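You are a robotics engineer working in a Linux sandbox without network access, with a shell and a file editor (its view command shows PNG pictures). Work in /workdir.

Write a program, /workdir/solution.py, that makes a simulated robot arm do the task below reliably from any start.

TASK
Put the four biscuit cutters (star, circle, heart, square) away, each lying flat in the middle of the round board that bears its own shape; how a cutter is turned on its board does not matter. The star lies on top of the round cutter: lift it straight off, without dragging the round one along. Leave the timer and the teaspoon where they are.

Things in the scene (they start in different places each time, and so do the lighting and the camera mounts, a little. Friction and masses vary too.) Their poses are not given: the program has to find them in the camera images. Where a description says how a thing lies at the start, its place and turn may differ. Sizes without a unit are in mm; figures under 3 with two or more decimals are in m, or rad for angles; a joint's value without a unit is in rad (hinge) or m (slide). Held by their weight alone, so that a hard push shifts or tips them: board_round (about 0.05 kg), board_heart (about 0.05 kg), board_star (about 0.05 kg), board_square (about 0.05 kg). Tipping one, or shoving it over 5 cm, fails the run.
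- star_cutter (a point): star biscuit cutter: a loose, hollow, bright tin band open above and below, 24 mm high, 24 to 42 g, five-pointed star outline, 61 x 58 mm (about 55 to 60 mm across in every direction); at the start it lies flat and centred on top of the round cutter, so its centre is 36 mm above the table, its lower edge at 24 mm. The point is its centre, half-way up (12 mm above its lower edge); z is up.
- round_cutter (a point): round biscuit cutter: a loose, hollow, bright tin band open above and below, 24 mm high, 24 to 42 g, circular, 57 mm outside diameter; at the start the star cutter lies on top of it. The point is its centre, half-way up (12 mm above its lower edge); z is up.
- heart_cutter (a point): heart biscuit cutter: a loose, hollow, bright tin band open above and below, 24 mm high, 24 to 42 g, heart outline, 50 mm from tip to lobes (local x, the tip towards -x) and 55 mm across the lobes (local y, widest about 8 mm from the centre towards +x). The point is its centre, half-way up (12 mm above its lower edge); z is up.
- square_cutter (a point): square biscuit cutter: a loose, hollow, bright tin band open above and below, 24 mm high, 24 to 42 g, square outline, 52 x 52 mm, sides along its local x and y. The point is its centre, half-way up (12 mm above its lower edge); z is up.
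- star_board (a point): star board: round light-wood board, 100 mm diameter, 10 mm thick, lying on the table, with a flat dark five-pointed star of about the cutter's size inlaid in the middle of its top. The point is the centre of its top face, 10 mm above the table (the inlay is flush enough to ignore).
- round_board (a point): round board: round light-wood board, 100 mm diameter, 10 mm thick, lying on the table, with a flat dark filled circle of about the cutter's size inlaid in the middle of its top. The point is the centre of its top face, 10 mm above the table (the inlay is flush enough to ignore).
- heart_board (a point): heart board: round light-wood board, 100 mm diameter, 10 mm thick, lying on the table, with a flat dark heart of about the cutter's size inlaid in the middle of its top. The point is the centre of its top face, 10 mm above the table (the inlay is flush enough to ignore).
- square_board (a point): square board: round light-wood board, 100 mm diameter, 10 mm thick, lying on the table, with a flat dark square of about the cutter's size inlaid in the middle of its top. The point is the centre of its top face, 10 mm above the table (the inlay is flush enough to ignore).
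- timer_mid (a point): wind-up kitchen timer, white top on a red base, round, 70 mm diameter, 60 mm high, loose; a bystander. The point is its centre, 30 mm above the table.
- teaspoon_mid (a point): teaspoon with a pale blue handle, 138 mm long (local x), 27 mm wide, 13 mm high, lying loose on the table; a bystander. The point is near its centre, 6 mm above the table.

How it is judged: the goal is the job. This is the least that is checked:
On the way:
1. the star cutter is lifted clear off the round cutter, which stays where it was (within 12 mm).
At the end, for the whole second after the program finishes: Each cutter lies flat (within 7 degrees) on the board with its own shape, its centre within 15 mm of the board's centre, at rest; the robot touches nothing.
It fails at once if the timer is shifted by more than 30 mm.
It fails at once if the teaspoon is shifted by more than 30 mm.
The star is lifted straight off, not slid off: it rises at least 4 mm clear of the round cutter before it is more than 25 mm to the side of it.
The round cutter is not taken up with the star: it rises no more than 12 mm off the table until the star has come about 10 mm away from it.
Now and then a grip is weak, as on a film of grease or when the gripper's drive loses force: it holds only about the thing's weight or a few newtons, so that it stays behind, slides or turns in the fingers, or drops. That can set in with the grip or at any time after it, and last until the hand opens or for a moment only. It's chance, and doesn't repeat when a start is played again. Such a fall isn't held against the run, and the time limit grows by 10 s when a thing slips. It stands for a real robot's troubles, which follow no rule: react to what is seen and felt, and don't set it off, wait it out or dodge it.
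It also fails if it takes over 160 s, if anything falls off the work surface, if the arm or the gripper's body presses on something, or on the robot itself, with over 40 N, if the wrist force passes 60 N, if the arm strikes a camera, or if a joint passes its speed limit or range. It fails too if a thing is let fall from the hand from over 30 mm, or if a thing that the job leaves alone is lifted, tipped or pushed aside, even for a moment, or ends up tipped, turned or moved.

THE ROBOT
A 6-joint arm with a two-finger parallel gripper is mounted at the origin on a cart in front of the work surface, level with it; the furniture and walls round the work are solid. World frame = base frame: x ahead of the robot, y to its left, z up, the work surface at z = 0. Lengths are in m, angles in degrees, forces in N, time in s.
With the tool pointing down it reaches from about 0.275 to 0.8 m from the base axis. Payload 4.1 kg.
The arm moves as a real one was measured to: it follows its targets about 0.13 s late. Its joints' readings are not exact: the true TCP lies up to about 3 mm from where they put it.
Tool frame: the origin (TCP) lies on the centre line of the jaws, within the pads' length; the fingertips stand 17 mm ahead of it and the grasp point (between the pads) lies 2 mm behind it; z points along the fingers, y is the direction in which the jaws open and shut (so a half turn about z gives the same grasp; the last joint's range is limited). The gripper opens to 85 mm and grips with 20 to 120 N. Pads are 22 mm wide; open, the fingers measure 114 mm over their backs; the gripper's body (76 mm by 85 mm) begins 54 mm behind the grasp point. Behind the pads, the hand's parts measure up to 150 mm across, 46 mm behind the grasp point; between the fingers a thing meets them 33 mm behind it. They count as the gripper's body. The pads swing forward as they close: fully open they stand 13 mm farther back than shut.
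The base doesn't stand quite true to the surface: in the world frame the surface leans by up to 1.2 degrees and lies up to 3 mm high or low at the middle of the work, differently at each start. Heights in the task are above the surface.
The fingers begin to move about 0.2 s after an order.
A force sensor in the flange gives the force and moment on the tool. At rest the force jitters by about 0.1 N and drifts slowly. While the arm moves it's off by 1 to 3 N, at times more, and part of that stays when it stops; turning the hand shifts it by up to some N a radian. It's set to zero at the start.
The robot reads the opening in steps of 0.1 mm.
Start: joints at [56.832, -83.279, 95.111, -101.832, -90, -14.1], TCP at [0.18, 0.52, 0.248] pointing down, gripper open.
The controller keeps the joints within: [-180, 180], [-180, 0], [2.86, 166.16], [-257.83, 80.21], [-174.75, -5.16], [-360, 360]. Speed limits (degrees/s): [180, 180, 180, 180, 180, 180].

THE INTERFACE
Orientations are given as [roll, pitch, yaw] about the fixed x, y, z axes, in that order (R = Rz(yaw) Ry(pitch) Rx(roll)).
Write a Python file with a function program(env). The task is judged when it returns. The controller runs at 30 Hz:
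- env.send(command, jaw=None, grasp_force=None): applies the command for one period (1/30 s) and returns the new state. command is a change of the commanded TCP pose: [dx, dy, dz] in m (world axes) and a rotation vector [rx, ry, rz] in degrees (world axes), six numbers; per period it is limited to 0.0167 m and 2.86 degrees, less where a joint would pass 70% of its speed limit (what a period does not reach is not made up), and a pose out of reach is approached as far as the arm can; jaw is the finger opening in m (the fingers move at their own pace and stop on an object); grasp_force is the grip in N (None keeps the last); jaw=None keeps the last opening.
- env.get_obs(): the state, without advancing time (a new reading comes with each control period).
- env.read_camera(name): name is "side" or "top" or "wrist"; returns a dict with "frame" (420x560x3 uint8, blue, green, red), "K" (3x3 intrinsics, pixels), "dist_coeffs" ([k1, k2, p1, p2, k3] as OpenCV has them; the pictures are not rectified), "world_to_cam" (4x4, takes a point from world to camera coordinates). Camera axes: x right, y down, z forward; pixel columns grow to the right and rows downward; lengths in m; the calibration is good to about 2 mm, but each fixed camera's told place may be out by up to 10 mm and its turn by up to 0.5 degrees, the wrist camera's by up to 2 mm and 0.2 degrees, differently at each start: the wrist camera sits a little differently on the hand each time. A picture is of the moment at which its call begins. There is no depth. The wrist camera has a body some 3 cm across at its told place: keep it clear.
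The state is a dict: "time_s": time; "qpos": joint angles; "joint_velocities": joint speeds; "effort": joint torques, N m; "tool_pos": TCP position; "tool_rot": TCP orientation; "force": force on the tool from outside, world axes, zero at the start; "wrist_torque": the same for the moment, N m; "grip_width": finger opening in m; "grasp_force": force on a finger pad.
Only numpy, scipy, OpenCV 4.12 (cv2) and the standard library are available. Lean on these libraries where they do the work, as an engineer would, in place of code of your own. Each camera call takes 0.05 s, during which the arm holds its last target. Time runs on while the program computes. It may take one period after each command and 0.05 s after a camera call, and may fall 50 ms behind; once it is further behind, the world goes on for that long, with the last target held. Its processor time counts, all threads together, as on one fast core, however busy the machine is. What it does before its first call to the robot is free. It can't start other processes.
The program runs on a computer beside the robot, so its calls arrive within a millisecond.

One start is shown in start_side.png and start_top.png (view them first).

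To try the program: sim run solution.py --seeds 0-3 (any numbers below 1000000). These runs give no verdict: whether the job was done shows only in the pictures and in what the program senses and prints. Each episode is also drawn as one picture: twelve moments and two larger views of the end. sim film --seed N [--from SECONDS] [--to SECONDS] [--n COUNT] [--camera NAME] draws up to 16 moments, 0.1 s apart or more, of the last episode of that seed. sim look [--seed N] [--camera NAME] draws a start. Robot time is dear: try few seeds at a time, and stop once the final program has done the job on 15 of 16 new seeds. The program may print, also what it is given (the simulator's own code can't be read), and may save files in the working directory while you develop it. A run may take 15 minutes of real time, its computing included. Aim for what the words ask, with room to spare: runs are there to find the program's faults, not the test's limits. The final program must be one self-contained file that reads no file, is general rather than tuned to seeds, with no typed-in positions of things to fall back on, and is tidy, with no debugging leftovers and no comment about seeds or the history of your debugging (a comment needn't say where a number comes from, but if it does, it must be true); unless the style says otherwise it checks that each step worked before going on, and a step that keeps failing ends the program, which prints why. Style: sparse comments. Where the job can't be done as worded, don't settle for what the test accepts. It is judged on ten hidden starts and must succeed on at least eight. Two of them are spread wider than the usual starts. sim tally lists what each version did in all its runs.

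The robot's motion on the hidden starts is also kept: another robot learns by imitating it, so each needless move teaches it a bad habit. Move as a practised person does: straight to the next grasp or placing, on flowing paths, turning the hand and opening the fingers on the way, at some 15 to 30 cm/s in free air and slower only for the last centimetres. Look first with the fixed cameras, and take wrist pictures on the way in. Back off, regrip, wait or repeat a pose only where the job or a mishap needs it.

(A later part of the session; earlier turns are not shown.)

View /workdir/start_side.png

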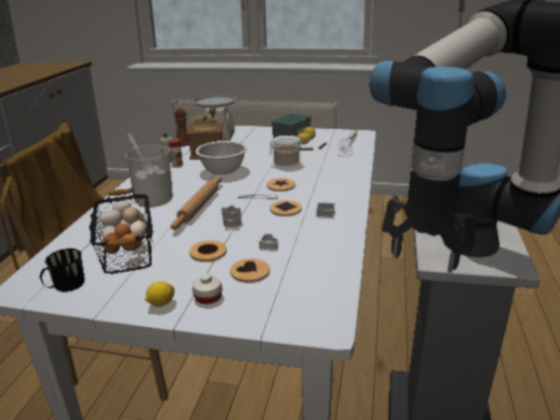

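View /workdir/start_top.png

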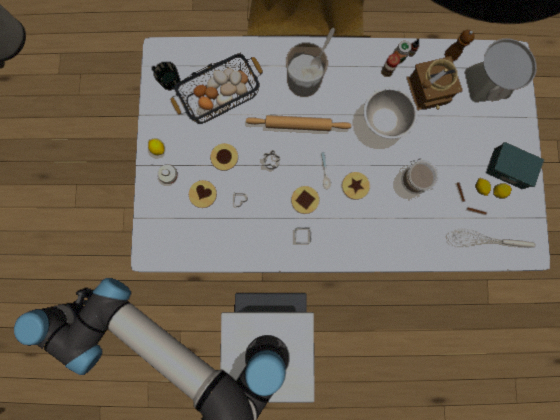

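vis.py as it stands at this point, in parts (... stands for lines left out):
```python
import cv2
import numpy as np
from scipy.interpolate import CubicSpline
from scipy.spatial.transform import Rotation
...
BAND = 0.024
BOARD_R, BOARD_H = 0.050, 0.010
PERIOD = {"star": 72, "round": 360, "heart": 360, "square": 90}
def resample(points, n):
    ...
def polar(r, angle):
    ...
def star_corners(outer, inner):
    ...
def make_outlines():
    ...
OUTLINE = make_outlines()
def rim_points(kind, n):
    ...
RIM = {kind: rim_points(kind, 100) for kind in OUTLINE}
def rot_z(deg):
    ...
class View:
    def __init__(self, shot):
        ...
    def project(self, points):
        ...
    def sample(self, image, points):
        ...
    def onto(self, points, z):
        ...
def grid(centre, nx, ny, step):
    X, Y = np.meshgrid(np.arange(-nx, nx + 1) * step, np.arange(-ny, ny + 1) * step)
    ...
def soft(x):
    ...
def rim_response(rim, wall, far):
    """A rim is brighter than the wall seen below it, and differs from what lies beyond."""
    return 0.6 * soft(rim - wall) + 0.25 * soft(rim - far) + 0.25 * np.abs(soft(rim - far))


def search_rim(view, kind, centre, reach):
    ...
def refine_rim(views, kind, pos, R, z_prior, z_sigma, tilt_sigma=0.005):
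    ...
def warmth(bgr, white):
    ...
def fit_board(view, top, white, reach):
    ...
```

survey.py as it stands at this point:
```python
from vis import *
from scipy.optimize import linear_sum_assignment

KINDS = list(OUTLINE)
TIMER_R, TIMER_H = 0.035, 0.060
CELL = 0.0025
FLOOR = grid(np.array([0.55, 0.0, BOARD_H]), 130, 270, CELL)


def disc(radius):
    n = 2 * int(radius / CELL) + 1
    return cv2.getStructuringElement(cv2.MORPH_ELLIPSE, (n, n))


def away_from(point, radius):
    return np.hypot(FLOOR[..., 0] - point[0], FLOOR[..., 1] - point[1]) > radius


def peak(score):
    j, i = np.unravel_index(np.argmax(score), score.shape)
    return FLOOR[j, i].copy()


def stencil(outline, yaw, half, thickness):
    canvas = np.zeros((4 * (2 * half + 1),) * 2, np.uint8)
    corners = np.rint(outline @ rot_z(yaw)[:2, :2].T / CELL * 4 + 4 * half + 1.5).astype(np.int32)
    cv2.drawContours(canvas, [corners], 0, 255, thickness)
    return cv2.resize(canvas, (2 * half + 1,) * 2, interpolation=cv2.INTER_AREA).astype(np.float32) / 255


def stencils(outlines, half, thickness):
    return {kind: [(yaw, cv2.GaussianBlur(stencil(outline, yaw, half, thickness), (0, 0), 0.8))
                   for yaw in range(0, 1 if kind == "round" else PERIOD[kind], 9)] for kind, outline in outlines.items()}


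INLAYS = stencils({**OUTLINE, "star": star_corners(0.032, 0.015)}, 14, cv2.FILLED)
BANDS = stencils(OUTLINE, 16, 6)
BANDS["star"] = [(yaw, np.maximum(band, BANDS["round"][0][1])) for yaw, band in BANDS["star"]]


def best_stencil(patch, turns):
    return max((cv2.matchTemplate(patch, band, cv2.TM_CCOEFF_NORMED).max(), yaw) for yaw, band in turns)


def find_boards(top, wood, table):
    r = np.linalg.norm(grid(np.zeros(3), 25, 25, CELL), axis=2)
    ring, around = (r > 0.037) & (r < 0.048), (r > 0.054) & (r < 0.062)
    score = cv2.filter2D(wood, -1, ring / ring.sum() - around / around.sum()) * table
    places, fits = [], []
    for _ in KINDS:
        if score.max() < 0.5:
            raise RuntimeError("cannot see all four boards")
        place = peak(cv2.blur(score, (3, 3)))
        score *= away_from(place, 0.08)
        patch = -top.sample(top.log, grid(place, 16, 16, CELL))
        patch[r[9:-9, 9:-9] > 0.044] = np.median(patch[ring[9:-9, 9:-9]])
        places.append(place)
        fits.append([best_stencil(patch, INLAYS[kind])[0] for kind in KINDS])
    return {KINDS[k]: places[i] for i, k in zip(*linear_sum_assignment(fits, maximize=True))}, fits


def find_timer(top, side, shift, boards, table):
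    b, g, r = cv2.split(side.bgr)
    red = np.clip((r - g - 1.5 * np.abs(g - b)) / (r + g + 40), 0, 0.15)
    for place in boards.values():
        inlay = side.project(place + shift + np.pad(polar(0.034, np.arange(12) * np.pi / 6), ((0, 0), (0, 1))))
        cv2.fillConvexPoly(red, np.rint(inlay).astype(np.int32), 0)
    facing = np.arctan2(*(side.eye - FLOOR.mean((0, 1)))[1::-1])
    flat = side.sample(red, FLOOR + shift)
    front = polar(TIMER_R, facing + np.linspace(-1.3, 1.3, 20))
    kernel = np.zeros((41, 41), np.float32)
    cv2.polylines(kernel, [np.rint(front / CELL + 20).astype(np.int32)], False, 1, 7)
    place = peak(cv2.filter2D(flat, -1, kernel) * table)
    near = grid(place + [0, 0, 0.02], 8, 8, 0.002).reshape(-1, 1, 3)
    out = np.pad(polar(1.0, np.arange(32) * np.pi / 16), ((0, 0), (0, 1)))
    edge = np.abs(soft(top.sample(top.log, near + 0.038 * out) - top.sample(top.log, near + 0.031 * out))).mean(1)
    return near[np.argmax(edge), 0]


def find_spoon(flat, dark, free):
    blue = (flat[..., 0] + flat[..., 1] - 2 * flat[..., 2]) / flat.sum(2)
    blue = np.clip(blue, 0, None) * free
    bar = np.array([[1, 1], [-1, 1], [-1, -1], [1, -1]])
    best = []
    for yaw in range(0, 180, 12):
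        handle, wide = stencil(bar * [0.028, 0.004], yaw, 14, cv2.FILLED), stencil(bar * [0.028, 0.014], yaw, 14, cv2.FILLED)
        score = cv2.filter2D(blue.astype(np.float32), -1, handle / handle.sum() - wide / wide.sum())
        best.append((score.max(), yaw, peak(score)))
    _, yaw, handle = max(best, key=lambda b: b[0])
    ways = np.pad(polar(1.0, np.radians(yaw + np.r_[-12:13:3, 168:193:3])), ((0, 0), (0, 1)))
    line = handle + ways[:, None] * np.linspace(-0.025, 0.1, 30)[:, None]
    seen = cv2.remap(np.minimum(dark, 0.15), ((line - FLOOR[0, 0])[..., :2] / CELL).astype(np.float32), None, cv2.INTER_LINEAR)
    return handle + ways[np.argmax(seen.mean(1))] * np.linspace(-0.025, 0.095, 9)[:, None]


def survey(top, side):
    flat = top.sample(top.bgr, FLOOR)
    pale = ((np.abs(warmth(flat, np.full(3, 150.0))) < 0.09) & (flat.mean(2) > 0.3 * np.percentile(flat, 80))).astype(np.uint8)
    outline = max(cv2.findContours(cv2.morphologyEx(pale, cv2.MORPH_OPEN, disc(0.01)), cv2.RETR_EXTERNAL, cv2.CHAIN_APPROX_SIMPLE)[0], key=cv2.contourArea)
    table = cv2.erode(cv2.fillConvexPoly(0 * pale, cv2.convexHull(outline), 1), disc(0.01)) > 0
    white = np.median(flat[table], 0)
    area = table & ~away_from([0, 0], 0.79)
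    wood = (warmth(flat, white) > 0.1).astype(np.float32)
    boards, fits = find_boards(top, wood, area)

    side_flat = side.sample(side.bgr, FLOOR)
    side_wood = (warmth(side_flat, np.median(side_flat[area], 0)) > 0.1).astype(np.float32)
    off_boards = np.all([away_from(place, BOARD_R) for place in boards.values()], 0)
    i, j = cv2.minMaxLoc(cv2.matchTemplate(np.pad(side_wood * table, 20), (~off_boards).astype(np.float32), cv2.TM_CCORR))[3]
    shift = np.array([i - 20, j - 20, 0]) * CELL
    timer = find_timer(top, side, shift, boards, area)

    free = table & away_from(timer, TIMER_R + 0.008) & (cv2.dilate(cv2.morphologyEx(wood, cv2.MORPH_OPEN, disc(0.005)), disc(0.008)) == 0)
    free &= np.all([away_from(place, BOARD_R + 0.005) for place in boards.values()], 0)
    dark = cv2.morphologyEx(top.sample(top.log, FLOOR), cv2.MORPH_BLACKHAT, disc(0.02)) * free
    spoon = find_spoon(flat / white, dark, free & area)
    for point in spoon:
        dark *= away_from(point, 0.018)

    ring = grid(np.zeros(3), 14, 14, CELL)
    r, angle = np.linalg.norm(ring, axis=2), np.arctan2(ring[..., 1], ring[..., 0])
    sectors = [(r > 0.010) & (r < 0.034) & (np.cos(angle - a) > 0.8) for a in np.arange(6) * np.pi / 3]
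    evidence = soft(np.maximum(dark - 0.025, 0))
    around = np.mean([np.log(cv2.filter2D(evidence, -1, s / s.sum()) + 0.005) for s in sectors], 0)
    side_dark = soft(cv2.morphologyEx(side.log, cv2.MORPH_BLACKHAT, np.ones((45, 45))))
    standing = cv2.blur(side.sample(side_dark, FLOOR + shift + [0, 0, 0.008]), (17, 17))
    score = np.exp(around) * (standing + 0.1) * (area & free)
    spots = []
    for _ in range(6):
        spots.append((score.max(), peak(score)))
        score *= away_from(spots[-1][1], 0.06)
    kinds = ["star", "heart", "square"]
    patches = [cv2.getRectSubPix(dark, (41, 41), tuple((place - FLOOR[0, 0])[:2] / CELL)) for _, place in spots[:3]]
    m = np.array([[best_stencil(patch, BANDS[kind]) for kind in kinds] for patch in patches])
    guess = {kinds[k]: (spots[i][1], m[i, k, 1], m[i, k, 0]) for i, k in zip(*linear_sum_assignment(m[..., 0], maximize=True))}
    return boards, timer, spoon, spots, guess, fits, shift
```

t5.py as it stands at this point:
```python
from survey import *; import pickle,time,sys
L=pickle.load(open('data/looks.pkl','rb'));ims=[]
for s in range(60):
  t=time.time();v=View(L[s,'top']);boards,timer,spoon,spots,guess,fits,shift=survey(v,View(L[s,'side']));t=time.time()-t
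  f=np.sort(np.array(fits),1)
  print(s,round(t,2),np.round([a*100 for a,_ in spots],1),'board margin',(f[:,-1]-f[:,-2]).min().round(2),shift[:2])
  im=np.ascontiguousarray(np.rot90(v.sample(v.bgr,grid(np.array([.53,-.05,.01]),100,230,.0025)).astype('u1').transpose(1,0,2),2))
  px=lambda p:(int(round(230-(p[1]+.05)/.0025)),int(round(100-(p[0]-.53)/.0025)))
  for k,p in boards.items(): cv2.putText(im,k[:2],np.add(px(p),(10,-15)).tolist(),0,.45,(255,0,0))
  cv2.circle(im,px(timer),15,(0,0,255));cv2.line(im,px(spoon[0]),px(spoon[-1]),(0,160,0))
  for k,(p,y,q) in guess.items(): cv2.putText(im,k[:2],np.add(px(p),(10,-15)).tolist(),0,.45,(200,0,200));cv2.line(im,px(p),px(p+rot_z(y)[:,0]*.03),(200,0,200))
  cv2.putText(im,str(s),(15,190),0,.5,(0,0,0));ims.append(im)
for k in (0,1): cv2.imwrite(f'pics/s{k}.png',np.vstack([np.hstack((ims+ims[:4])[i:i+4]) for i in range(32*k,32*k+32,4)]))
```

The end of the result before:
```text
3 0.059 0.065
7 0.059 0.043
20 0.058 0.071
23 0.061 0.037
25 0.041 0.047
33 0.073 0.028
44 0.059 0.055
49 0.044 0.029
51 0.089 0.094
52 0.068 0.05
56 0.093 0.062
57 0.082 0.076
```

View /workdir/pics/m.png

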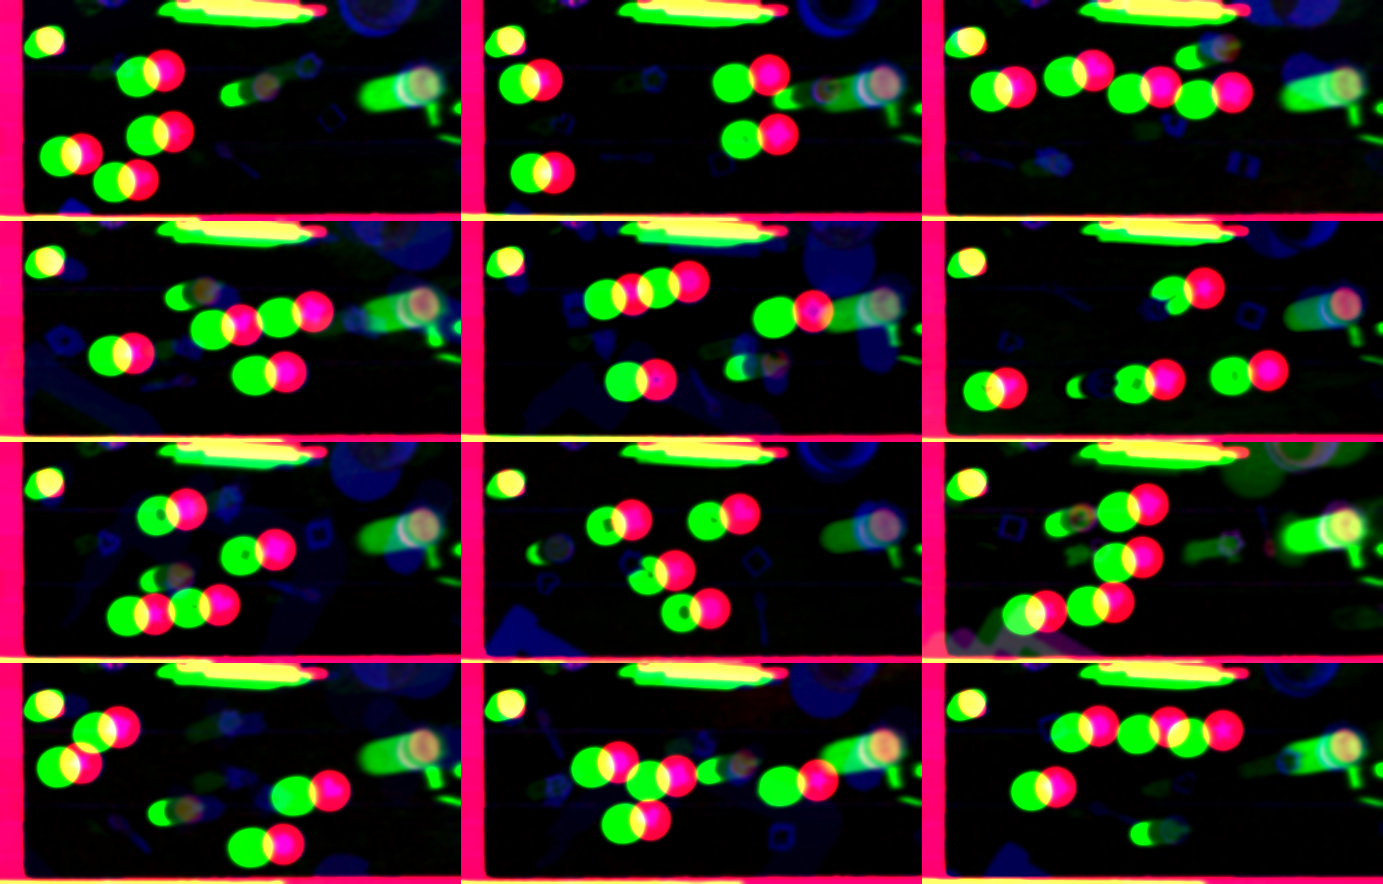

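```bash
cd /workdir; cat > solution.py <<'E'
"""Put four biscuit cutters on the boards that bear their shapes.

The fixed cameras give the layout; the wrist camera refines each cutter, each
board and the height of the table on the way in, and checks each step.
"""
from collections import deque
from dataclasses import dataclass, field
from itertools import permutations

import cv2
import numpy as np
from scipy.interpolate import CubicSpline
from scipy.optimize import linear_sum_assignment
from scipy.spatial.transform import Rotation

cv2.setNumThreads(1)

KINDS = ("star", "round", "heart", "square")
SYMMETRY = {"star": 72, "round": 1, "heart": 360, "square": 90}
BAND = 0.024
BOARD_R, BOARD_H = 0.050, 0.010
TIMER_R, TIMER_H = 0.035, 0.060
SPOON_R, SPOON_H = 0.014, 0.013
CLUTTER_H = 0.11
UP = np.array([0.0, 0.0, 1.0])

DT = 1 / 30
FAST, BRISK, NEAR, GENTLE = 0.28, 0.16, 0.12, 0.03
TURN_RATE = 70.0
GRIP_FORCE = 20.0
PAD_OVERLAP = 0.016
JAW_MARGIN = 0.016
RIM_SEEN = 0.36
CENTRED = 0.008
TRIES = 4

# Direction of the jaws in the cutter's frame, point between the pads, width.
GRASPS = {
    "star": [(a, 0.002 * np.array([np.cos(np.radians(a)), np.sin(np.radians(a)), 0]), 0.057) for a in range(0, 360, 72)],
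    "round": [(a, np.zeros(3), 0.057) for a in range(0, 180, 3)],
    "heart": [(0, np.array([-0.002, 0, 0]), 0.050), (90, np.array([0.005, 0, 0]), 0.055)],
    "square": [(0, np.zeros(3), 0.052), (90, np.zeros(3), 0.052)],
}


class GiveUp(Exception):
    pass


class Mishap(Exception):
    pass


# ---------------------------------------------------------------- geometry

def polar(r, angle):
    x, y = r * np.cos(angle), r * np.sin(angle)
    return np.stack([x, y, 0 * x], -1)


def circle(r, n):
    return polar(r, np.arange(n) * 2 * np.pi / n)


def rectangle(a, b):
    return np.array([[a, b, 0], [-a, b, 0], [-a, -b, 0], [a, -b, 0]])


def grid(nx, ny, step):
    x, y = np.meshgrid(np.arange(-nx, nx + 1) * step, np.arange(-ny, ny + 1) * step)
    return np.dstack([x, y, 0 * x])


def rot_z(deg):
    return Rotation.from_rotvec(UP * deg, degrees=True).as_matrix()


def heading(R):
    return np.degrees(np.arctan2(R[1, 0], R[0, 0]))


def lean(R):
    return np.degrees(np.arccos(min(R[2, 2], 1.0)))


def apart(a, b):
    return np.hypot(a[..., 0] - b[..., 0], a[..., 1] - b[..., 1])


def at_height(point, z):
    return np.array([point[0], point[1], z])


def make_outlines():
    t = np.linspace(0, 2 * np.pi, 720, endpoint=False)
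    along = 13 * np.cos(t) - 5 * np.cos(2 * t) - 2 * np.cos(3 * t) - np.cos(4 * t)
    return {"star": polar(0.0245 + 0.006 * np.cos(5 * t), t),
            "round": polar(0.0278, t),
            "heart": 0.00166 * np.column_stack([along + 0.8, 16 * np.sin(t) ** 3, 0 * t]),
            "square": rectangle(0.0253, 0.0253)}


def rim_points(outline, n=100):
    """Evenly spaced points of an outline, and their outward normals."""
    closed = np.vstack([outline, outline[:1]])
    s = np.r_[0, np.cumsum(np.linalg.norm(np.diff(closed, axis=0), axis=1))]
    at = (np.arange(5 * n) + 0.5) / (5 * n) * s[-1]
    p = np.column_stack([np.interp(at, s, axis) for axis in closed.T])
    normal = np.cross(np.roll(p, -1, 0) - np.roll(p, 1, 0), UP)
    return p[2::5], (normal / np.linalg.norm(normal, axis=1, keepdims=True))[2::5]


OUTLINE = make_outlines()
RIM = {kind: rim_points(OUTLINE[kind]) for kind in KINDS}


# ---------------------------------------------------------------- pictures

class View:
    def __init__(self, shot):
        self.bgr = shot["frame"].astype(np.float32)
        self.log = cv2.log(cv2.transform(self.bgr, np.full((1, 3), 1 / 3)) + 10)
        self.K, self.dist = np.array(shot["K"], float), np.array(shot["dist_coeffs"], float)
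        T = np.array(shot["world_to_cam"], float)
        self.R, self.t = T[:3, :3], T[:3, 3]
        self.eye = -self.R.T @ self.t

    def project(self, points):
        # cv2.projectPoints also works out Jacobians, which is too slow for whole grids.
        q = points @ self.R.T + self.t
        depth = np.maximum(q[..., 2], 1e-3)
        x, y = np.clip(q[..., 0] / depth, -1.2, 1.2), np.clip(q[..., 1] / depth, -1.2, 1.2)
        k1, k2, p1, p2, k3 = self.dist
        r = x * x + y * y
        gain = 1 + r * (k1 + r * (k2 + r * k3))
        u = x * gain + 2 * p1 * x * y + p2 * (r + 2 * x * x)
        v = y * gain + 2 * p2 * x * y + p1 * (r + 2 * y * y)
        return np.stack([u * self.K[0, 0] + self.K[0, 2], v * self.K[1, 1] + self.K[1, 2]], -1)

    def shows(self, points):
        uv = self.project(points)
        return ((uv > 2) & (uv < np.array(self.log.shape[::-1]) - 3)).all(-1)

    def sample(self, image, points):
        return cv2.remap(image, self.project(points).astype(np.float32), None, cv2.INTER_LINEAR,
                         borderMode=cv2.BORDER_REPLICATE)


def soft(x):
    return x / (np.abs(x) + 0.12)


def warmth(bgr, white):
    b, r = bgr[..., 0] / white[0], bgr[..., 2] / white[2]
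    return (r - b) / (r + b + 0.1)


# ---------------------------------------------------------------- wrist camera

@dataclass
class Fit:
    """A cutter's pose: the centre of its upper rim and its axes."""
    quality: float
    pos: np.ndarray
    R: np.ndarray


def rim_response(rim, wall, beyond):
    """A rim is brighter than the wall seen below it, and differs from what lies beyond."""
    step = soft(rim - beyond)
    return 0.6 * soft(rim - wall) + 0.25 * (step + np.abs(step))


def search_rim(view, kind, centre, reach, plane=np.eye(3), turns=None):
    """Best match of a cutter's upper and lower edge over places and turns in a plane."""
    step, margin, bins = 0.001, 52, 16
    n = int(reach / step)
    flat = view.sample(view.log, centre + grid(n + margin, n + margin, step) @ plane.T)
    beside = [cv2.warpAffine(flat, np.c_[np.eye(2), -way[:2]], flat.shape, borderMode=cv2.BORDER_REPLICATE)
              for way in circle(1.7, bins)]

    def spread(response):
        return cv2.blur(cv2.dilate(response, np.ones((2, 2)), anchor=(0, 0)), (2, 2))

    rims = [spread(rim_response(flat, beside[b], beside[b - bins // 2])) for b in range(bins)]
    feet = [0.4 * spread(np.abs(soft(0.5 * (beside[b] - beside[b - bins // 2])))) for b in range(bins // 2)]
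    eye = plane.T @ (view.eye - centre)
    found = []
    for turn in range(0, SYMMETRY[kind], 6) if turns is None else turns:
        R = rot_z(turn)
        p, normal = (a[::2] @ R.T for a in RIM[kind])
        foot = p + (eye - p) * BAND / (eye[2] + BAND)
        wall_side = np.arctan2(normal[:, 1], normal[:, 0]) + np.pi * (((foot - p) * normal).sum(1) < 0)
        which = np.rint(wall_side / (2 * np.pi) * bins).astype(int).tolist()
        total = np.zeros((2 * n + 1, 2 * n + 1), np.float32)
        for maps, points in ((rims, p), (feet, foot)):
            cells = np.clip(np.rint(points[:, :2] / step).astype(int) + margin, 0, 2 * margin)
            for (i, j), b in zip(cells.tolist(), which):
                total += maps[b % len(maps)][j:j + 2 * n + 1, i:i + 2 * n + 1]
        _, best, _, (i, j) = cv2.minMaxLoc(total)
        found.append(Fit(best / len(p), centre + plane @ [(i - n) * step, (j - n) * step, 0], plane @ R))
    return max(found, key=lambda fit: fit.quality)


def refine_rim(view, kind, start, z_sigma, tilt_sigma=0.005):
    """Gauss-Newton fit of the rim, held to the starting height and tilt as the sigmas say."""
    offsets = np.arange(-16, 17) * 0.0003
    shifts = offsets[5:-5]
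    prior = np.diag([10, 10, 1 / z_sigma, 1 / tilt_sigma, 1 / tilt_sigma, 1])
    pos, R = start.pos, start.R
    for window in (0.003, 0.002, 0.0015, 0.001, 0.001, 0.001):
        p, normal = (a @ R.T for a in RIM[kind])
        ray = pos + p - view.eye
        across = normal - np.outer((normal * ray).sum(1) / (ray @ R[:, 2]), R[:, 2])
        profile = view.sample(view.log, (pos + p)[:, None] + offsets[:, None] * normal[:, None])
        mid, inner, outer = profile[:, 5:-5], profile[:, :-10], profile[:, 10:]
        response = np.where((across @ R[:, 2] > 0)[:, None], rim_response(mid, inner, outer), rim_response(mid, outer, inner))
        crest = response + 0.5 * np.minimum(mid - np.minimum(inner, outer), 0.5)
        k = np.argmax(crest - 0.15 * (shifts / window) ** 2, 1)
        weight = np.maximum(response[np.arange(len(k)), k], 0) / np.hypot(1, 2 * shifts[k] / window) / 0.0012
        back = np.r_[0, 0, start.pos[2] - pos[2], np.cross(R[:, 2], start.R[:, 2])[:2], 0]
        move = np.linalg.lstsq(np.vstack([np.c_[across, np.cross(p, across)] * weight[:, None], prior]),
                               np.r_[shifts[k] * weight, prior @ back], rcond=None)[0]
        pos, R = pos + move[:3], Rotation.from_rotvec(move[3:]).as_matrix() @ R
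    return Fit(response[:, 10:13].max(1).mean(), pos, R)


def fit_board(view, guess, white, reach):
    """Centre of a board's top face and the uncertainty of its height, or None if too little shows."""
    step = 0.002
    n = int(reach / step)
    wood = warmth(view.sample(view.bgr, guess + grid(n + 32, n + 32, step)), white) > 0.12
    r = np.linalg.norm(grid(32, 32, step), axis=2)
    ring = ((r > 0.036) & (r < BOARD_R)) - 0.6 * ((r > 0.053) & (r < 0.063))
    i, j = cv2.minMaxLoc(cv2.matchTemplate(wood.astype(np.float32), ring.astype(np.float32), cv2.TM_CCORR))[3]
    pos = guess + [(i - n) * step, (j - n) * step, 0]
    normal, offsets = circle(1.0, 120), np.arange(-28, 29) * 0.00025
    depth = (view.R @ pos + view.t)[2]
    # The colour edge shows a little inside the true one.
    radius = BOARD_R - 0.0006 - 1.1 * depth / view.K[0, 0]
    for scale in (0.003, 0.001, 0.0005):
        edge = pos + radius * normal
        edge -= np.outer(((edge - view.eye) * normal).sum(1) < 0, BOARD_H * UP)
        profile = view.sample(view.bgr, edge[:, None] + offsets[:, None] * normal[:, None])
        tint = warmth(profile, white)
        inner, outer = tint[:, :6].mean(1), tint[:, -6:].mean(1)
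        ok = (inner > 0.13) & (tint[:, -6:].max(1) < 0.07) & view.shows(edge + offsets[-1] * normal)
        ok &= profile[:, -16:].mean(2).min(1) > 0.2 * white.mean()
        if ok.sum() < 30:
            return None
        error = offsets[::-1][np.argmax(tint[:, ::-1] > (outer + 0.4 * (inner - outer))[:, None], 1)][ok]
        ray = edge - view.eye
        J = np.c_[normal[:, :2], -(ray * normal).sum(1) / ray[:, 2]][ok]
        weight = np.ones(len(error))
        for _ in range(4):
            move = np.linalg.lstsq(J * weight[:, None], error * weight, rcond=None)[0]
            weight = 1 / (1 + ((error - J @ move) / scale) ** 2)
        pos = pos + move
    J = J[np.abs(error - J @ move) < 0.0007]
    if len(J) < 30 or abs(pos[2] - guess[2]) > 0.02:
        return None
    return pos, np.hypot(0.001 * np.sqrt(np.linalg.inv(J.T @ J)[2, 2]), 0.022 * depth ** 2)


# ---------------------------------------------------------------- fixed cameras

CELL = 0.0025
MAP = np.array([0.55, 0.0, BOARD_H]) + grid(130, 270, CELL)


def disc(radius):
    n = 2 * int(radius / CELL) + 1
    return cv2.getStructuringElement(cv2.MORPH_ELLIPSE, (n, n))


def opened(mask, radius):
    return cv2.morphologyEx(mask.astype(np.uint8), cv2.MORPH_OPEN, disc(radius))


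def away_from(points, radius):
    mask = np.ones(MAP.shape[:2], np.uint8)
    for point in points:
        cv2.circle(mask, np.rint(cell(point)).astype(int).tolist(), round(radius / CELL), 0, cv2.FILLED)
    return mask > 0


def cell(points):
    return ((points - MAP[0, 0])[..., :2] / CELL).astype(np.float32)


def peak(score):
    return MAP[np.unravel_index(np.argmax(score), score.shape)].copy()


def stencil(outline, turn, half, thickness=cv2.FILLED):
    size = 2 * half + 1
    canvas = np.zeros((4 * size, 4 * size), np.float32)
    corners = (outline @ rot_z(turn).T)[:, :2] / CELL * 4 + 4 * half + 1.5
    cv2.drawContours(canvas, [np.rint(corners).astype(np.int32)], 0, 1, thickness)
    return cv2.GaussianBlur(cv2.resize(canvas, (size, size), interpolation=cv2.INTER_AREA), (0, 0), 0.8)


def stencils(outlines, half, thickness):
    return {kind: {turn: stencil(outlines[kind], turn, half, thickness) for turn in range(0, SYMMETRY[kind], 9)}
            for kind in KINDS}


INLAYS = stencils({**OUTLINE, "star": polar(np.tile([0.032, 0.015], 5), np.arange(10) * np.pi / 5)}, 14, cv2.FILLED)
BANDS = stencils(OUTLINE, 16, 6)
BANDS["star"] = {turn: np.maximum(band, BANDS["round"][0]) for turn, band in BANDS["star"].items()}


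def best_stencil(patch, turns):
    return max((cv2.matchTemplate(patch, shape, cv2.TM_CCOEFF_NORMED).max(), turn) for turn, shape in turns.items())


class Survey:
    """The layout of the table as the top and side cameras see it."""

    def __init__(self, top, side):
        flat, side_flat = top.sample(top.bgr, MAP), side.sample(side.bgr, MAP)
        self.table = self.find_table(flat)
        self.area = self.table & ~away_from([np.zeros(3)], 0.79)
        self.white, side_white = np.median(flat[self.area], 0), np.median(side_flat[self.area], 0)
        self.first = top.sample(top.log, MAP)
        tint = warmth(flat, self.white)
        self.boards = self.find_boards(tint > 0.1)
        self.off_boards = away_from(self.boards.values(), BOARD_R + 0.006)

        # The boards bring the side camera into line with the top one.
        side_wood = np.pad((warmth(side_flat, side_white) > 0.1) & self.table, 20).astype(np.float32)
        discs = (~away_from(self.boards.values(), BOARD_R)).astype(np.float32)
        self.side_shift = CELL * np.r_[np.subtract(cv2.minMaxLoc(cv2.matchTemplate(side_wood, discs, cv2.TM_CCORR))[3], 20), 0]
        self.timer = self.find_timer(top, side)

        self.free = self.table & self.off_boards & away_from([self.timer], TIMER_R + 0.008)
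        raised = warmth(side.sample(side.bgr, MAP + self.side_shift + 0.03 * UP), side_white)
        solid = (cv2.blur(tint, (5, 5)) > 0.028) & (cv2.blur(raised, (5, 5)) > 0.012) & self.free
        self.clutter = cv2.dilate(opened(solid, 0.018), disc(0.022)) > 0
        self.free &= cv2.dilate(opened((tint > 0.1) & self.free, 0.005), disc(0.008)) == 0
        self.spoon = self.find_spoon(flat / self.white, self.thin_dark(self.first))
        self.free &= away_from(self.spoon, 0.018)

    @staticmethod
    def find_table(flat):
        pale = (np.abs(warmth(flat, np.full(3, 150.0))) < 0.09) & (flat.mean(2) > 0.3 * np.percentile(flat, 80))
        outlines = cv2.findContours(opened(pale, 0.01), cv2.RETR_EXTERNAL, cv2.CHAIN_APPROX_SIMPLE)[0]
        hull = cv2.convexHull(max(outlines, key=cv2.contourArea))
        return cv2.erode(cv2.fillConvexPoly(np.zeros(pale.shape, np.uint8), hull, 1), disc(0.01)) > 0

    def find_boards(self, wood):
        r = np.linalg.norm(grid(25, 25, CELL), axis=2)
        ring, around = (r > 0.037) & (r < 0.048), (r > 0.054) & (r < 0.062)
        score = cv2.filter2D(wood.astype(np.float32), -1, ring / ring.sum() - around / around.sum()) * self.area
        places, matches = [], []
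        for _ in KINDS:
            if score.max() < 0.4:
                raise GiveUp("cannot see all four boards")
            places.append(peak(cv2.blur(score, (3, 3))))
            score *= away_from(places[-1:], 0.08)
            patch = -cv2.getRectSubPix(self.first, r.shape, cell(places[-1]).tolist())
            patch[r > 0.044] = np.median(patch[ring])
            matches.append([best_stencil(patch[9:-9, 9:-9], INLAYS[kind])[0] for kind in KINDS])
        return {KINDS[k]: places[i] for i, k in zip(*linear_sum_assignment(matches, maximize=True))}

    def find_timer(self, top, side):
        b, g, r = cv2.split(side.bgr)
        red = np.clip((r - g - 1.5 * np.abs(g - b)) / (r + g + 40), 0, 0.15)
        for board in self.boards.values():
            inlay = side.project(board + self.side_shift + circle(0.034, 12))
            cv2.fillConvexPoly(red, np.rint(inlay).astype(np.int32), 0)
        towards = side.eye - MAP.mean((0, 1))
        front = polar(TIMER_R, np.arctan2(towards[1], towards[0]) + np.linspace(-1.3, 1.3, 20))
        kernel = cv2.polylines(np.zeros((41, 41), np.float32), [np.rint(front[:, :2] / CELL + 20).astype(np.int32)], False, 1, 7)
        rough = peak(cv2.filter2D(side.sample(red, MAP + self.side_shift), -1, kernel) * self.area)
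        near = rough + 0.02 * UP + grid(8, 8, 0.002).reshape(-1, 1, 3)
        edge = top.sample(top.log, near + circle(0.038, 32)) - top.sample(top.log, near + circle(0.031, 32))
        return near[np.argmax(np.abs(soft(edge)).mean(1)), 0]

    def find_spoon(self, flat, dark):
        """Points along the spoon, from its blue handle to its bowl."""
        blue = np.maximum((flat[..., 0] + flat[..., 1] - 2 * flat[..., 2]) / flat.sum(2), 0) * (self.free & self.area)
        handles = []
        for turn in range(0, 180, 12):
            thin, wide = (stencil(rectangle(0.028, half), turn, 14) for half in (0.003, 0.014))
            score = cv2.filter2D(blue.astype(np.float32), -1, thin / thin.sum() - wide / wide.sum())
            handles.append((score.max(), turn, peak(score)))
        _, turn, handle = max(handles, key=lambda h: h[0])
        ways = polar(1.0, np.radians(turn + np.r_[-12:13:3, 168:193:3]))
        lines = handle + ways[:, None] * np.linspace(-0.028, 0.096, 12)[:, None]
        return lines[np.argmax(cv2.remap(cv2.blur(np.minimum(dark, 0.15), (3, 3)), cell(lines), None, cv2.INTER_LINEAR).mean(1))]

    def thin_dark(self, flat):
        return cv2.morphologyEx(flat, cv2.MORPH_BLACKHAT, disc(0.02)) * self.free

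    def find_cutters(self, top, side, kinds, taken=()):
        """Likeliest place and turn of each kind, away from the places that are taken."""
        flat = top.sample(top.log, MAP)
        dark = self.thin_dark(flat) + np.abs(flat - self.first) * ~self.off_boards
        cells = grid(14, 14, CELL)
        r, angle = np.linalg.norm(cells, axis=2), np.arctan2(cells[..., 1], cells[..., 0])
        sectors = [(r > 0.010) & (r < 0.034) & (np.cos(angle - a) > 0.8) for a in np.arange(6) * np.pi / 3]
        marks = soft(np.maximum(dark - 0.025, 0))
        all_round = np.exp(np.mean([np.log(cv2.filter2D(marks, -1, s / s.sum()) + 0.005) for s in sectors], 0))
        side_dark = soft(cv2.morphologyEx(side.log, cv2.MORPH_BLACKHAT, np.ones((45, 45))))
        standing = cv2.blur(side.sample(side_dark, MAP + self.side_shift + 0.008 * UP), (17, 17))
        score = all_round * (standing + 0.1) * (1 - 0.7 * self.clutter) * (self.area & away_from(taken, 0.04))
        places, strengths, matches = [], [], []
        for _ in range(len(kinds) + 2):
            places.append(peak(score))
            strengths.append(score.max())
            score *= away_from(places[-1:], 0.06)
            patch = cv2.getRectSubPix(dark, (41, 41), cell(places[-1]).tolist())
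            matches.append([best_stencil(patch, BANDS[kind]) for kind in kinds])
        matches = np.array(matches)
        self.dbg = strengths, matches
        pairs = linear_sum_assignment(matches[..., 0] + 2 * np.array(strengths)[:, None], maximize=True)
        return {kinds[k]: (places[i], matches[i, k, 1]) for i, k in zip(*pairs)}


# ---------------------------------------------------------------- the scene

@dataclass
class Cutter:
    kind: str
    pos: np.ndarray
    R: np.ndarray
    state: str = "surveyed"  # then "seen", "held", "lost" or "placed"
    failures: int = 0


class Scene:
    """Where things are, in the frame in which the wrist camera finds them."""

    def __init__(self, survey, cutters):
        self.survey = survey
        self.shift = np.zeros(3)
        self.sightings = {kind: [] for kind in KINDS}
        self.heights = []
        self.fit_table()
        self.cutters = {}
        for kind in KINDS:
            place, turn = cutters["star" if kind == "round" else kind]
            self.cutters[kind] = Cutter(kind, at_height(place, BAND * (1 + (kind == "star"))), rot_z(turn))
        edges = cv2.morphologyEx(survey.clutter.astype(np.uint8), cv2.MORPH_GRADIENT, np.ones((2, 2)))
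        self.clutter = MAP[edges > 0][::3]

    def fit_table(self):
        rows = np.reshape(self.heights, (-1, 4))
        A = np.vstack([np.c_[rows[:, :2] - [0.5, 0], np.ones(len(rows))] / rows[:, 3:], np.diag(1 / np.array([0.012, 0.012, 0.003]))])
        self.plane_cov = np.linalg.inv(A.T @ A)
        self.plane = self.plane_cov @ A.T @ np.r_[rows[:, 2] / rows[:, 3], 0, 0, 0]

    def table_z(self, point):
        return (point[..., :2] - [0.5, 0]) @ self.plane[:2] + self.plane[2]

    def table_sigma(self, point):
        row = np.array([point[0] - 0.5, point[1], 1])
        return np.sqrt(row @ self.plane_cov @ row + 0.0015 ** 2)

    def add_height(self, point, above, sigma):
        self.heights.append([point[0], point[1], point[2] - above, sigma])
        self.fit_table()

    def add_board(self, kind, pos, sigma):
        self.sightings[kind].append((pos, sigma))
        self.add_height(pos, BOARD_H, sigma)
        shift = at_height(np.mean([self.board(k) - self.survey.boards[k] for k in KINDS if self.sightings[k]], 0), 0)
        for cutter in self.cutters.values():
            if cutter.state == "surveyed":
                cutter.pos = cutter.pos + shift - self.shift
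        self.shift = shift

    def board(self, kind):
        if self.sightings[kind]:
            places, sigmas = zip(*self.sightings[kind])
            return np.average(places, 0, np.array(sigmas) ** -4)
        place = self.survey.boards[kind] + self.shift
        return at_height(place, self.table_z(place) + BOARD_H)

    def is_home(self, kind, fit):
        board = self.board(kind)
        return apart(fit.pos, board) < CENTRED and lean(fit.R) < 6 and abs(fit.pos[2] - board[2] - BAND) < 0.008

    def obstacles(self, ignore):
        """Points on the tops of things, and how much each matters."""
        def standing(points, height):
            return np.c_[points[:, :2], self.table_z(points) + height]

        timer = self.survey.timer + self.shift
        parts = [standing(timer + circle(TIMER_R + 0.004, 24), TIMER_H - 0.01), standing(timer + circle(0.018, 8), TIMER_H),
                 standing(((self.survey.spoon + self.shift)[:, None] + circle(SPOON_R, 8)).reshape(-1, 3), SPOON_H)]
        weights = [2.0, 2.0, 2.0]
        for kind, cutter in self.cutters.items():
            parts.append(self.board(kind) + circle(BOARD_R, 32))
            weights.append(0.7)
            if kind not in ignore and cutter.state != "lost":
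                exact = cutter.state != "surveyed"
                parts.append(cutter.pos + (RIM[kind][0][::4] @ cutter.R.T if exact else circle(0.034, 24)))
                weights.append(1.0)
        parts.append(standing(self.clutter + self.shift, CLUTTER_H))
        weights.append(0.5)
        return np.vstack(parts), np.repeat(weights, [len(part) for part in parts])


# ---------------------------------------------------------------- the arm

def tip_ahead(opening):
    return np.interp(opening, [0, 0.03, 0.055, 0.07, 0.085], [0.017, 0.0162, 0.013, 0.0093, 0.004])


def crowding(obstacles, tip, yaw, opening):
    """Cost of how near the hand comes to things with its fingertips at tip; 0 if there is room."""
    points, weights = obstacles
    x, y, z = ((points - tip) @ rot_z(yaw)).T
    z = z + 0.004
    half_y = np.interp(z, [0.02, 0.05], [opening / 2 + 0.015, 0.076])
    half_x = np.interp(z, [0.03, 0.04, 0.065, 0.07], [0.011, 0.02, 0.02, 0.04])
    gap = np.hypot(np.maximum(np.abs(x) - half_x, 0), np.maximum(np.abs(y) - half_y, 0)) + np.minimum(np.abs(y) - half_y, 0) * (np.abs(x) < half_x)
    return np.max(weights * (z > 0) * np.clip(1 - gap / 0.02, 0, 2) ** 2)


def clear_height(obstacles, place):
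    """Lowest height at which the fingertips, or what they hold, pass over a place however the hand is turned."""
    points = obstacles[0]
    return np.max(points[:, 2] + 0.016 - np.interp(apart(points, place), [0.06, 0.09, 0.11], [0, 0.05, 0.15]))


class Arm:
    """Follows waypoints (position, yaw, speed) with the hand pointing down, rounding the corners."""
    SMOOTHING = np.convolve(np.ones(6), np.ones(4)) / 24

    def __init__(self, env):
        self.env, self.obs = env, env.get_obs()
        self.command = np.r_[self.obs["tool_pos"], self.obs["tool_rot"][2]]
        self.trail = deque([self.command] * len(self.SMOOTHING), len(self.SMOOTHING))
        self.route, self.jaw, self.velocity = [], None, np.zeros(3)

    @property
    def pos(self):
        return np.array(self.obs["tool_pos"])

    @property
    def axes(self):
        return Rotation.from_euler("xyz", self.obs["tool_rot"], degrees=True).as_matrix()

    @property
    def width(self):
        return self.obs["grip_width"]

    @property
    def lead(self):
        return self.trail[-1]

    @property
    def moving(self):
        return bool(self.route) or np.ptp(self.trail, axis=0).max() > 1e-7

    def time_to_go(self):
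        poses = [self.lead] + [np.r_[pos, yaw] for pos, yaw, _ in self.route]
        return sum(self.duration(b - a, speed) for a, b, (_, _, speed) in zip(poses, poses[1:], self.route))

    @staticmethod
    def duration(change, speed):
        return max(np.linalg.norm(change[:3]) / speed, abs(change[3]) / TURN_RATE)

    def tick(self):
        lead, left = self.lead, DT
        while self.route and left > 0:
            pos, yaw, speed = self.route[0]
            change = np.r_[pos, yaw] - lead
            needed = self.duration(change, speed)
            if needed <= left:
                self.route.pop(0)
            lead, left = lead + change * min(1, left / max(needed, 1e-9)), left - needed
        self.trail.append(lead)
        step = self.SMOOTHING @ np.array(self.trail) - self.command
        step[:3] *= 0.016 / max(np.linalg.norm(step[:3]), 0.016)
        step[3] = np.clip(step[3], -2.8, 2.8)
        self.command = self.command + step
        before, then = self.pos, self.obs["time_s"]
        self.obs = self.env.send([*step[:3], 0, 0, step[3]], jaw=self.jaw, grasp_force=GRIP_FORCE)
        self.velocity = (self.pos - before) / max(self.obs["time_s"] - then, DT)

    def finish(self):
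        while self.moving:
            self.tick()

    def stop_at(self, pos):
        self.route = []
        self.trail.extend([np.r_[pos, self.command[3]]] * len(self.trail))
        self.tick()

    def lower(self, limit):
        """Finish the route, unless something pushes back: then stop and return True."""
        recent = deque([self.obs["force"][2]], 8)
        while self.moving or self.pos[2] > self.command[2] + 0.001:
            self.tick()
            if self.obs["force"][2] - np.median(recent) > limit:
                self.stop_at(at_height(self.command, self.pos[2] + 0.0005))
                return True
            recent.append(self.obs["force"][2])
            if not self.moving and abs(self.velocity[2]) < 0.001:
                break
        return False


# ---------------------------------------------------------------- the job

@dataclass
class Grasp:
    pos: np.ndarray
    yaw: float
    width: float


class Job:
    def __init__(self, env):
        self.env, self.arm = env, Arm(env)
        self.home = self.arm.command.copy()
        top, side = self.fixed_views()
        survey = Survey(top, side)
        self.scene = Scene(survey, survey.find_cutters(top, side, ("star", "heart", "square")))
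        self.white = survey.white
        self.glanced = set()
        self.unchecked = None

    def fixed_views(self):
        return View(self.env.read_camera("top")), View(self.env.read_camera("side"))

    def run(self):
        while (cutter := self.next_cutter()) is not None:
            try:
                if self.pick(cutter):
                    self.place(cutter)
            except Mishap as mishap:
                print(f"{cutter.kind} cutter: {mishap}")
                cutter.failures += 1
                if cutter.failures >= TRIES:
                    raise GiveUp(f"the {cutter.kind} cutter failed {TRIES} times") from mishap

    def next_cutter(self):
        """The first of the order with the least travel; a cutter that went astray comes first."""
        cutters = self.scene.cutters
        todo = [kind for kind in KINDS if cutters[kind].state != "placed"]

        def cost(order):
            if "star" in order and "round" in order[:order.index("star")]:
                return np.inf
            starts = [self.arm.pos] + [self.scene.board(kind) for kind in order]
            return sum(apart(a, cutters[kind].pos) for a, kind in zip(starts, order)) - (cutters[order[0]].state == "lost")

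        return cutters[min(permutations(todo), key=cost)[0]] if todo else None

    # ---- looking

    def look(self):
        """Take a wrist picture and measure the boards in it."""
        self.arm.obs = self.env.get_obs()
        tool = self.arm.pos, self.arm.axes
        view = View(self.env.read_camera("wrist"))
        view.tool = tool
        blur = 0.008 * np.linalg.norm(self.arm.velocity)
        for kind in KINDS:
            guess = self.scene.board(kind)
            if view.shows(guess + circle(BOARD_R, 12)).sum() >= 7:
                found = fit_board(view, guess, self.white, 0.012 if self.scene.sightings[kind] else 0.034)
                if found and found[1] < 0.005:
                    DBG("board", kind, found[0], found[1])
                    self.scene.add_board(kind, found[0], np.hypot(found[1], blur))
        return view

    def in_sight(self, point):
        """Whether the wrist camera has a thing in its picture, clear of the fingers."""
        x, y, z = self.arm.axes.T @ (point - self.arm.pos)
        return z < 0.22 and -0.15 * z < x < 0.08 + 0.05 * z and abs(y) < 0.02 + 0.45 * z

    def glance(self):
        """Measure boards that come into sight for the first time."""
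        new = [kind for kind in KINDS if kind not in self.glanced and not self.scene.sightings[kind]
               and self.in_sight(self.scene.board(kind))]
        if new:
            self.glanced.update(new)
            self.look()

    def identify(self, view, cutter):
        """Find the cutter near its expected place; if it proves to be another, return that one."""
        scene, fits = self.scene, {}
        rivals = [c for c in scene.cutters.values() if c.state == "surveyed" and c.kind != "round"]
        for kind in [c.kind for c in rivals] if cutter.state == "surveyed" else [cutter.kind]:
            if cutter.state == "surveyed":
                centre, reach = at_height(cutter.pos, scene.table_z(cutter.pos) + BAND * (1 + (kind == "star"))), 0.04
            else:
                centre, reach = cutter.pos, 0.016
            start = search_rim(view, kind, centre, reach)
            fits[kind] = refine_rim(view, kind, start, scene.table_sigma(centre))
            DBG("identify", kind, start.quality, fits[kind].quality, fits[kind].pos, heading(fits[kind].R), centre[2], refine_rim(view, kind, fits[kind], 1).pos[2])
            self.arm.tick()
        kind = max(fits, key=lambda k: fits[k].quality)
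        if fits[kind].quality < RIM_SEEN:
            return None
        found = scene.cutters[kind]
        if found is not cutter:
            cutter.pos = at_height(found.pos, cutter.pos[2])
        stacked = scene.cutters["star"].state == "surveyed"
        found.pos, found.R, found.state = fits[kind].pos, fits[kind].R, "seen"
        if stacked:
            star, under = scene.cutters["star"], scene.cutters["round"]
            under.pos, under.state = star.pos - BAND * UP, star.state
        return found

    # ---- planning

    def choose_grasp(self, cutter):
        obstacles = self.scene.obstacles([cutter.kind, "round"] if cutter.kind == "star" else [cutter.kind])
        now, options = self.arm.lead[3], []
        for angle, point, width in GRASPS[cutter.kind]:
            tip = cutter.pos + cutter.R @ point - PAD_OVERLAP * UP
            turn = (heading(cutter.R) + angle - now) % 180 - 90
            yaw = now + turn - 180 * np.sign(turn) * (abs(now + turn - self.home[3]) > 220)
            cost = abs(yaw - now) / 250 + crowding(obstacles, tip, yaw, width + JAW_MARGIN)
            options.append((cost, Grasp(tip + tip_ahead(width) * UP, yaw, width)))
        return min(options, key=lambda option: option[0])[1]

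    def arc(self, end, yaw, obstacles, below, rise, crown=0.0):
        """Waypoints straight up by at least rise, then over everything to end; below is what hangs under the TCP."""
        start, start_yaw = self.arm.lead[:3], self.arm.lead[3]
        share = np.linspace(0, 1, 13)
        path = start + np.outer(share, end - start)
        path[:, :2] *= np.maximum(1, 0.3 / np.linalg.norm(path[:, :2], axis=1))[:, None]
        z = np.array([clear_height(obstacles, p) + below for p in path])
        z[0], z[-1] = max(z[0], start[2] + rise), max(z[-1], end[2])
        z = np.maximum(z, z[0] + (z[-1] - z[0]) * share + crown * np.sin(np.pi * share))
        for _ in range(100):
            z[1:-1] = np.maximum(z[1:-1], (z[:-2] + z[2:]) / 2)
        return [(at_height(p, height), start_yaw + (yaw - start_yaw) * s, FAST if s else BRISK)
                for p, height, s in zip(path, z, share)]

    def hover(self, cutter, grasp, obstacles):
        tips = max(cutter.pos[2] + 0.016, clear_height(obstacles, grasp.pos))
        return at_height(grasp.pos, tips + tip_ahead(grasp.width + JAW_MARGIN))

    # ---- picking

    def pick(self, cutter):
        arm, scene = self.arm, self.scene
        grasp = self.choose_grasp(cutter)
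        obstacles = scene.obstacles([])
        hover = self.hover(cutter, grasp, obstacles)
        back = at_height(arm.lead[:3] - hover, 0)
        lookout = hover + back * min(0.5, 0.04 / max(np.linalg.norm(back), 1e-6)) + (0.06 if cutter.state == "surveyed" else 0.035) * UP
        arm.route = self.arc(lookout, grasp.yaw, obstacles, 0.012, 0.0) + [(hover, grasp.yaw, NEAR)]
        found = None
        while found is None:
            arm.tick()
            if arm.pos[2] > scene.table_z(arm.pos) + 0.06:
                arm.jaw = grasp.width + JAW_MARGIN
            if apart(arm.pos, cutter.pos) > 0.07:
                self.glance()
            elif apart(arm.pos, cutter.pos) < 0.035 and np.linalg.norm(arm.velocity[:2]) < 0.16:
                last = not arm.moving
                found = self.identify(self.look(), cutter)
                if last and found is None:
                    raise Mishap("not where it was expected")
        cutter = self.current = found

        for final in (False, True):
            grasp = self.choose_grasp(cutter)
            arm.jaw = grasp.width + JAW_MARGIN
            arm.route = [(self.hover(cutter, grasp, scene.obstacles([])), grasp.yaw, NEAR)]
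            if not final:
                while arm.time_to_go() > 0.12:
                    arm.tick()
                view = self.look()
                fit = refine_rim(view, cutter.kind, Fit(0, cutter.pos, cutter.R), scene.table_sigma(cutter.pos))
                DBG("second", cutter.kind, fit.quality, fit.pos, heading(fit.R), refine_rim(view, cutter.kind, fit, 1).pos[2], scene.table_z(fit.pos))
                if fit.quality > RIM_SEEN:
                    cutter.pos, cutter.R = fit.pos, fit.R
        DBG("grasp", grasp.pos, grasp.yaw, crowding(scene.obstacles([cutter.kind, "round"]), grasp.pos - 0.013 * UP, grasp.yaw, grasp.width + JAW_MARGIN))
        arm.route += [(grasp.pos + 0.008 * UP, grasp.yaw, NEAR), (grasp.pos, grasp.yaw, 2 * GENTLE)]
        if arm.lower(8.0):
            raise Mishap("the fingers met something on the way down")
        arm.jaw = 0.0
        for _ in range(45):
            before = arm.width
            arm.tick()
            if arm.obs["grasp_force"] > 0.5 * GRIP_FORCE and abs(arm.width - before) < 0.0003:
                break
        DBG("closed", arm.width, arm.obs["grasp_force"], arm.obs["force"])
        if abs(arm.width - grasp.width) > 0.008:
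            raise Mishap("the fingers did not close on it")
        return True

    # ---- placing

    def place(self, cutter):
        arm, scene = self.arm, self.scene
        cutter = self.current
        kind, width = cutter.kind, arm.width
        offset, R_held = arm.axes.T @ (cutter.pos - arm.pos), arm.axes.T @ cutter.R
        obstacles = scene.obstacles([kind])
        board = scene.board(kind)
        turns = np.arange(-90, 91, 10)
        tip = board + (BAND - PAD_OVERLAP) * UP
        yaw = min(arm.lead[3] + turns, key=lambda y: abs(y - arm.lead[3]) / 250 + crowding(obstacles, tip, y, width + 0.012))
        axes = rot_z(yaw) @ np.diag([1, -1, -1])

        def goal():
            return scene.board(kind) + BAND * UP - axes @ offset

        below = offset[2] + BAND
        arm.route = self.arc(goal() + 0.03 * UP, yaw, obstacles, below, 0.028, 0.01)
        while arm.route or apart(arm.pos, board) > 0.04:
            arm.tick()
            if arm.width < width - 0.01:
                raise GiveUp("slipped")
            if apart(arm.pos, board) > 0.07:
                self.glance()
        arm.route = [(goal() + 0.015 * UP, yaw, NEAR / 2)]
        while apart(arm.pos, arm.lead) > 0.008:
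            arm.tick()
        view = self.look()
        pos, A = view.tool
        start = search_rim(view, kind, pos + A @ offset, 0.008, turns=heading(A @ R_held) + np.arange(-12, 13, 6))
        fit = refine_rim(view, kind, start, 0.01, 0.1)
        DBG("held", kind, start.quality, fit.quality, A.T @ (fit.pos - pos), offset, lean(fit.R))
        if fit.quality > 0.3:
            offset = A.T @ (fit.pos - pos)
        arm.route = [(goal() + 0.01 * UP, yaw, NEAR), (goal() + 0.003 * UP, yaw, GENTLE), (goal() - 0.005 * UP, yaw, 0.008)]
        touched = arm.lower(2.5)
        DBG("touch", touched, arm.pos - goal(), scene.board(kind), scene.table_z(board))
        arm.jaw = width + 0.012
        for _ in range(30):
            arm.tick()
            if arm.width > width + 0.005:
                break
        arm.route = [(arm.lead[:3] + 0.035 * UP, yaw, BRISK)]
        for _ in range(5):
            arm.tick()
        view = self.look()
        fit = refine_rim(view, kind, search_rim(view, kind, scene.board(kind) + BAND * UP, 0.016), 0.01, 0.1)
        DBG("after", kind, fit.quality, fit.pos - scene.board(kind), lean(fit.R))
        cutter.pos, cutter.R, cutter.state = fit.pos, fit.R, "placed"


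def program(env):
    try:
        job = Job(env)
        job.run()
        job.arm.finish()
        print("All four cutters are on their boards.")
    except GiveUp as reason:
        print(f"Stopped: {reason}")
E
cat > harness.py <<'E'

import pickle as _pk, os as _os
_T=[0]
def DBG(*a):
    f=lambda x: (np.round(np.asarray(x)*1000,1).tolist() if isinstance(x,np.ndarray) else (round(float(x),4) if isinstance(x,(float,np.floating)) else x))
    _L['dbg'].append((_T[0],len(_L['shots'])-1,a)); print(f'{_T[0]:.2f}',*[f(x) for x in a])
_L={'shots':[],'obs':[],'dbg':[]}
class _Env:
    def __init__(s,e): s.e=e
    def get_obs(s): return s.e.get_obs()
    def send(s,c,jaw=None,grasp_force=None):
        o=s.e.send(c,jaw=jaw,grasp_force=grasp_force);_T[0]=o['time_s'];_L['obs'].append((c,jaw,o));return o
    def read_camera(s,n):
        o=s.e.get_obs();c=s.e.read_camera(n);_L['shots'].append(dict(c,name=n,obs=o));return c
_program=program
def program(env):
    try: _program(_Env(env))
    finally:
        n=len([f for f in _os.listdir('data') if f.startswith('run_')]);_pk.dump(_L,open(f'data/run_{n}.pkl','wb'));print('log',n)
E
sed -i '/^from scipy.interpolate/d' solution.py
cat > t5.py <<'E'
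from solution import *; import pickle,time,sys
L=pickle.load(open('data/looks.pkl','rb'));ims=[]
for s in range(60):
  t=time.time();v=View(L[s,'top']);sd=View(L[s,'side']);S=Survey(v,sd);guess=S.find_cutters(v,sd,('star','heart','square'));t=time.time()-t
  boards,timer,spoon=S.boards,S.timer,S.spoon
  if hasattr(S,'dbg'): print(s,round(t,2),np.round(np.array(S.dbg[0])*100),np.round(S.dbg[1][...,0].max(1),2))
  im=np.ascontiguousarray(np.rot90(v.sample(v.bgr,np.array([.53,-.05,.01])+grid(100,230,.0025)).astype('u1').transpose(1,0,2),2))
  px=lambda p:(int(round(230-(p[1]+.05)/.0025)),int(round(100-(p[0]-.53)/.0025)))
  for p in Scene(S,guess).clutter: cv2.circle(im,px(p),0,(0,255,255))
  for k,p in boards.items(): cv2.putText(im,k[:2],np.add(px(p),(10,-15)).tolist(),0,.45,(255,0,0))
  cv2.circle(im,px(timer),15,(0,0,255));cv2.line(im,px(spoon[0]),px(spoon[-1]),(0,160,0))
  for k,(p,y) in guess.items(): cv2.putText(im,k[:2],np.add(px(p),(10,-15)).tolist(),0,.45,(200,0,200));cv2.line(im,px(p),px(p+rot_z(y)[:,0]*.03),(200,0,200))
  cv2.putText(im,str(s),(15,190),0,.5,(0,0,0));ims.append(im)
for k in (0,1): cv2.imwrite(f'pics/s{k}.png',np.vstack([np.hstack((ims+ims[:4])[i:i+4]) for i in range(32*k,32*k+32,4)]))
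E
python3 t5.py
```

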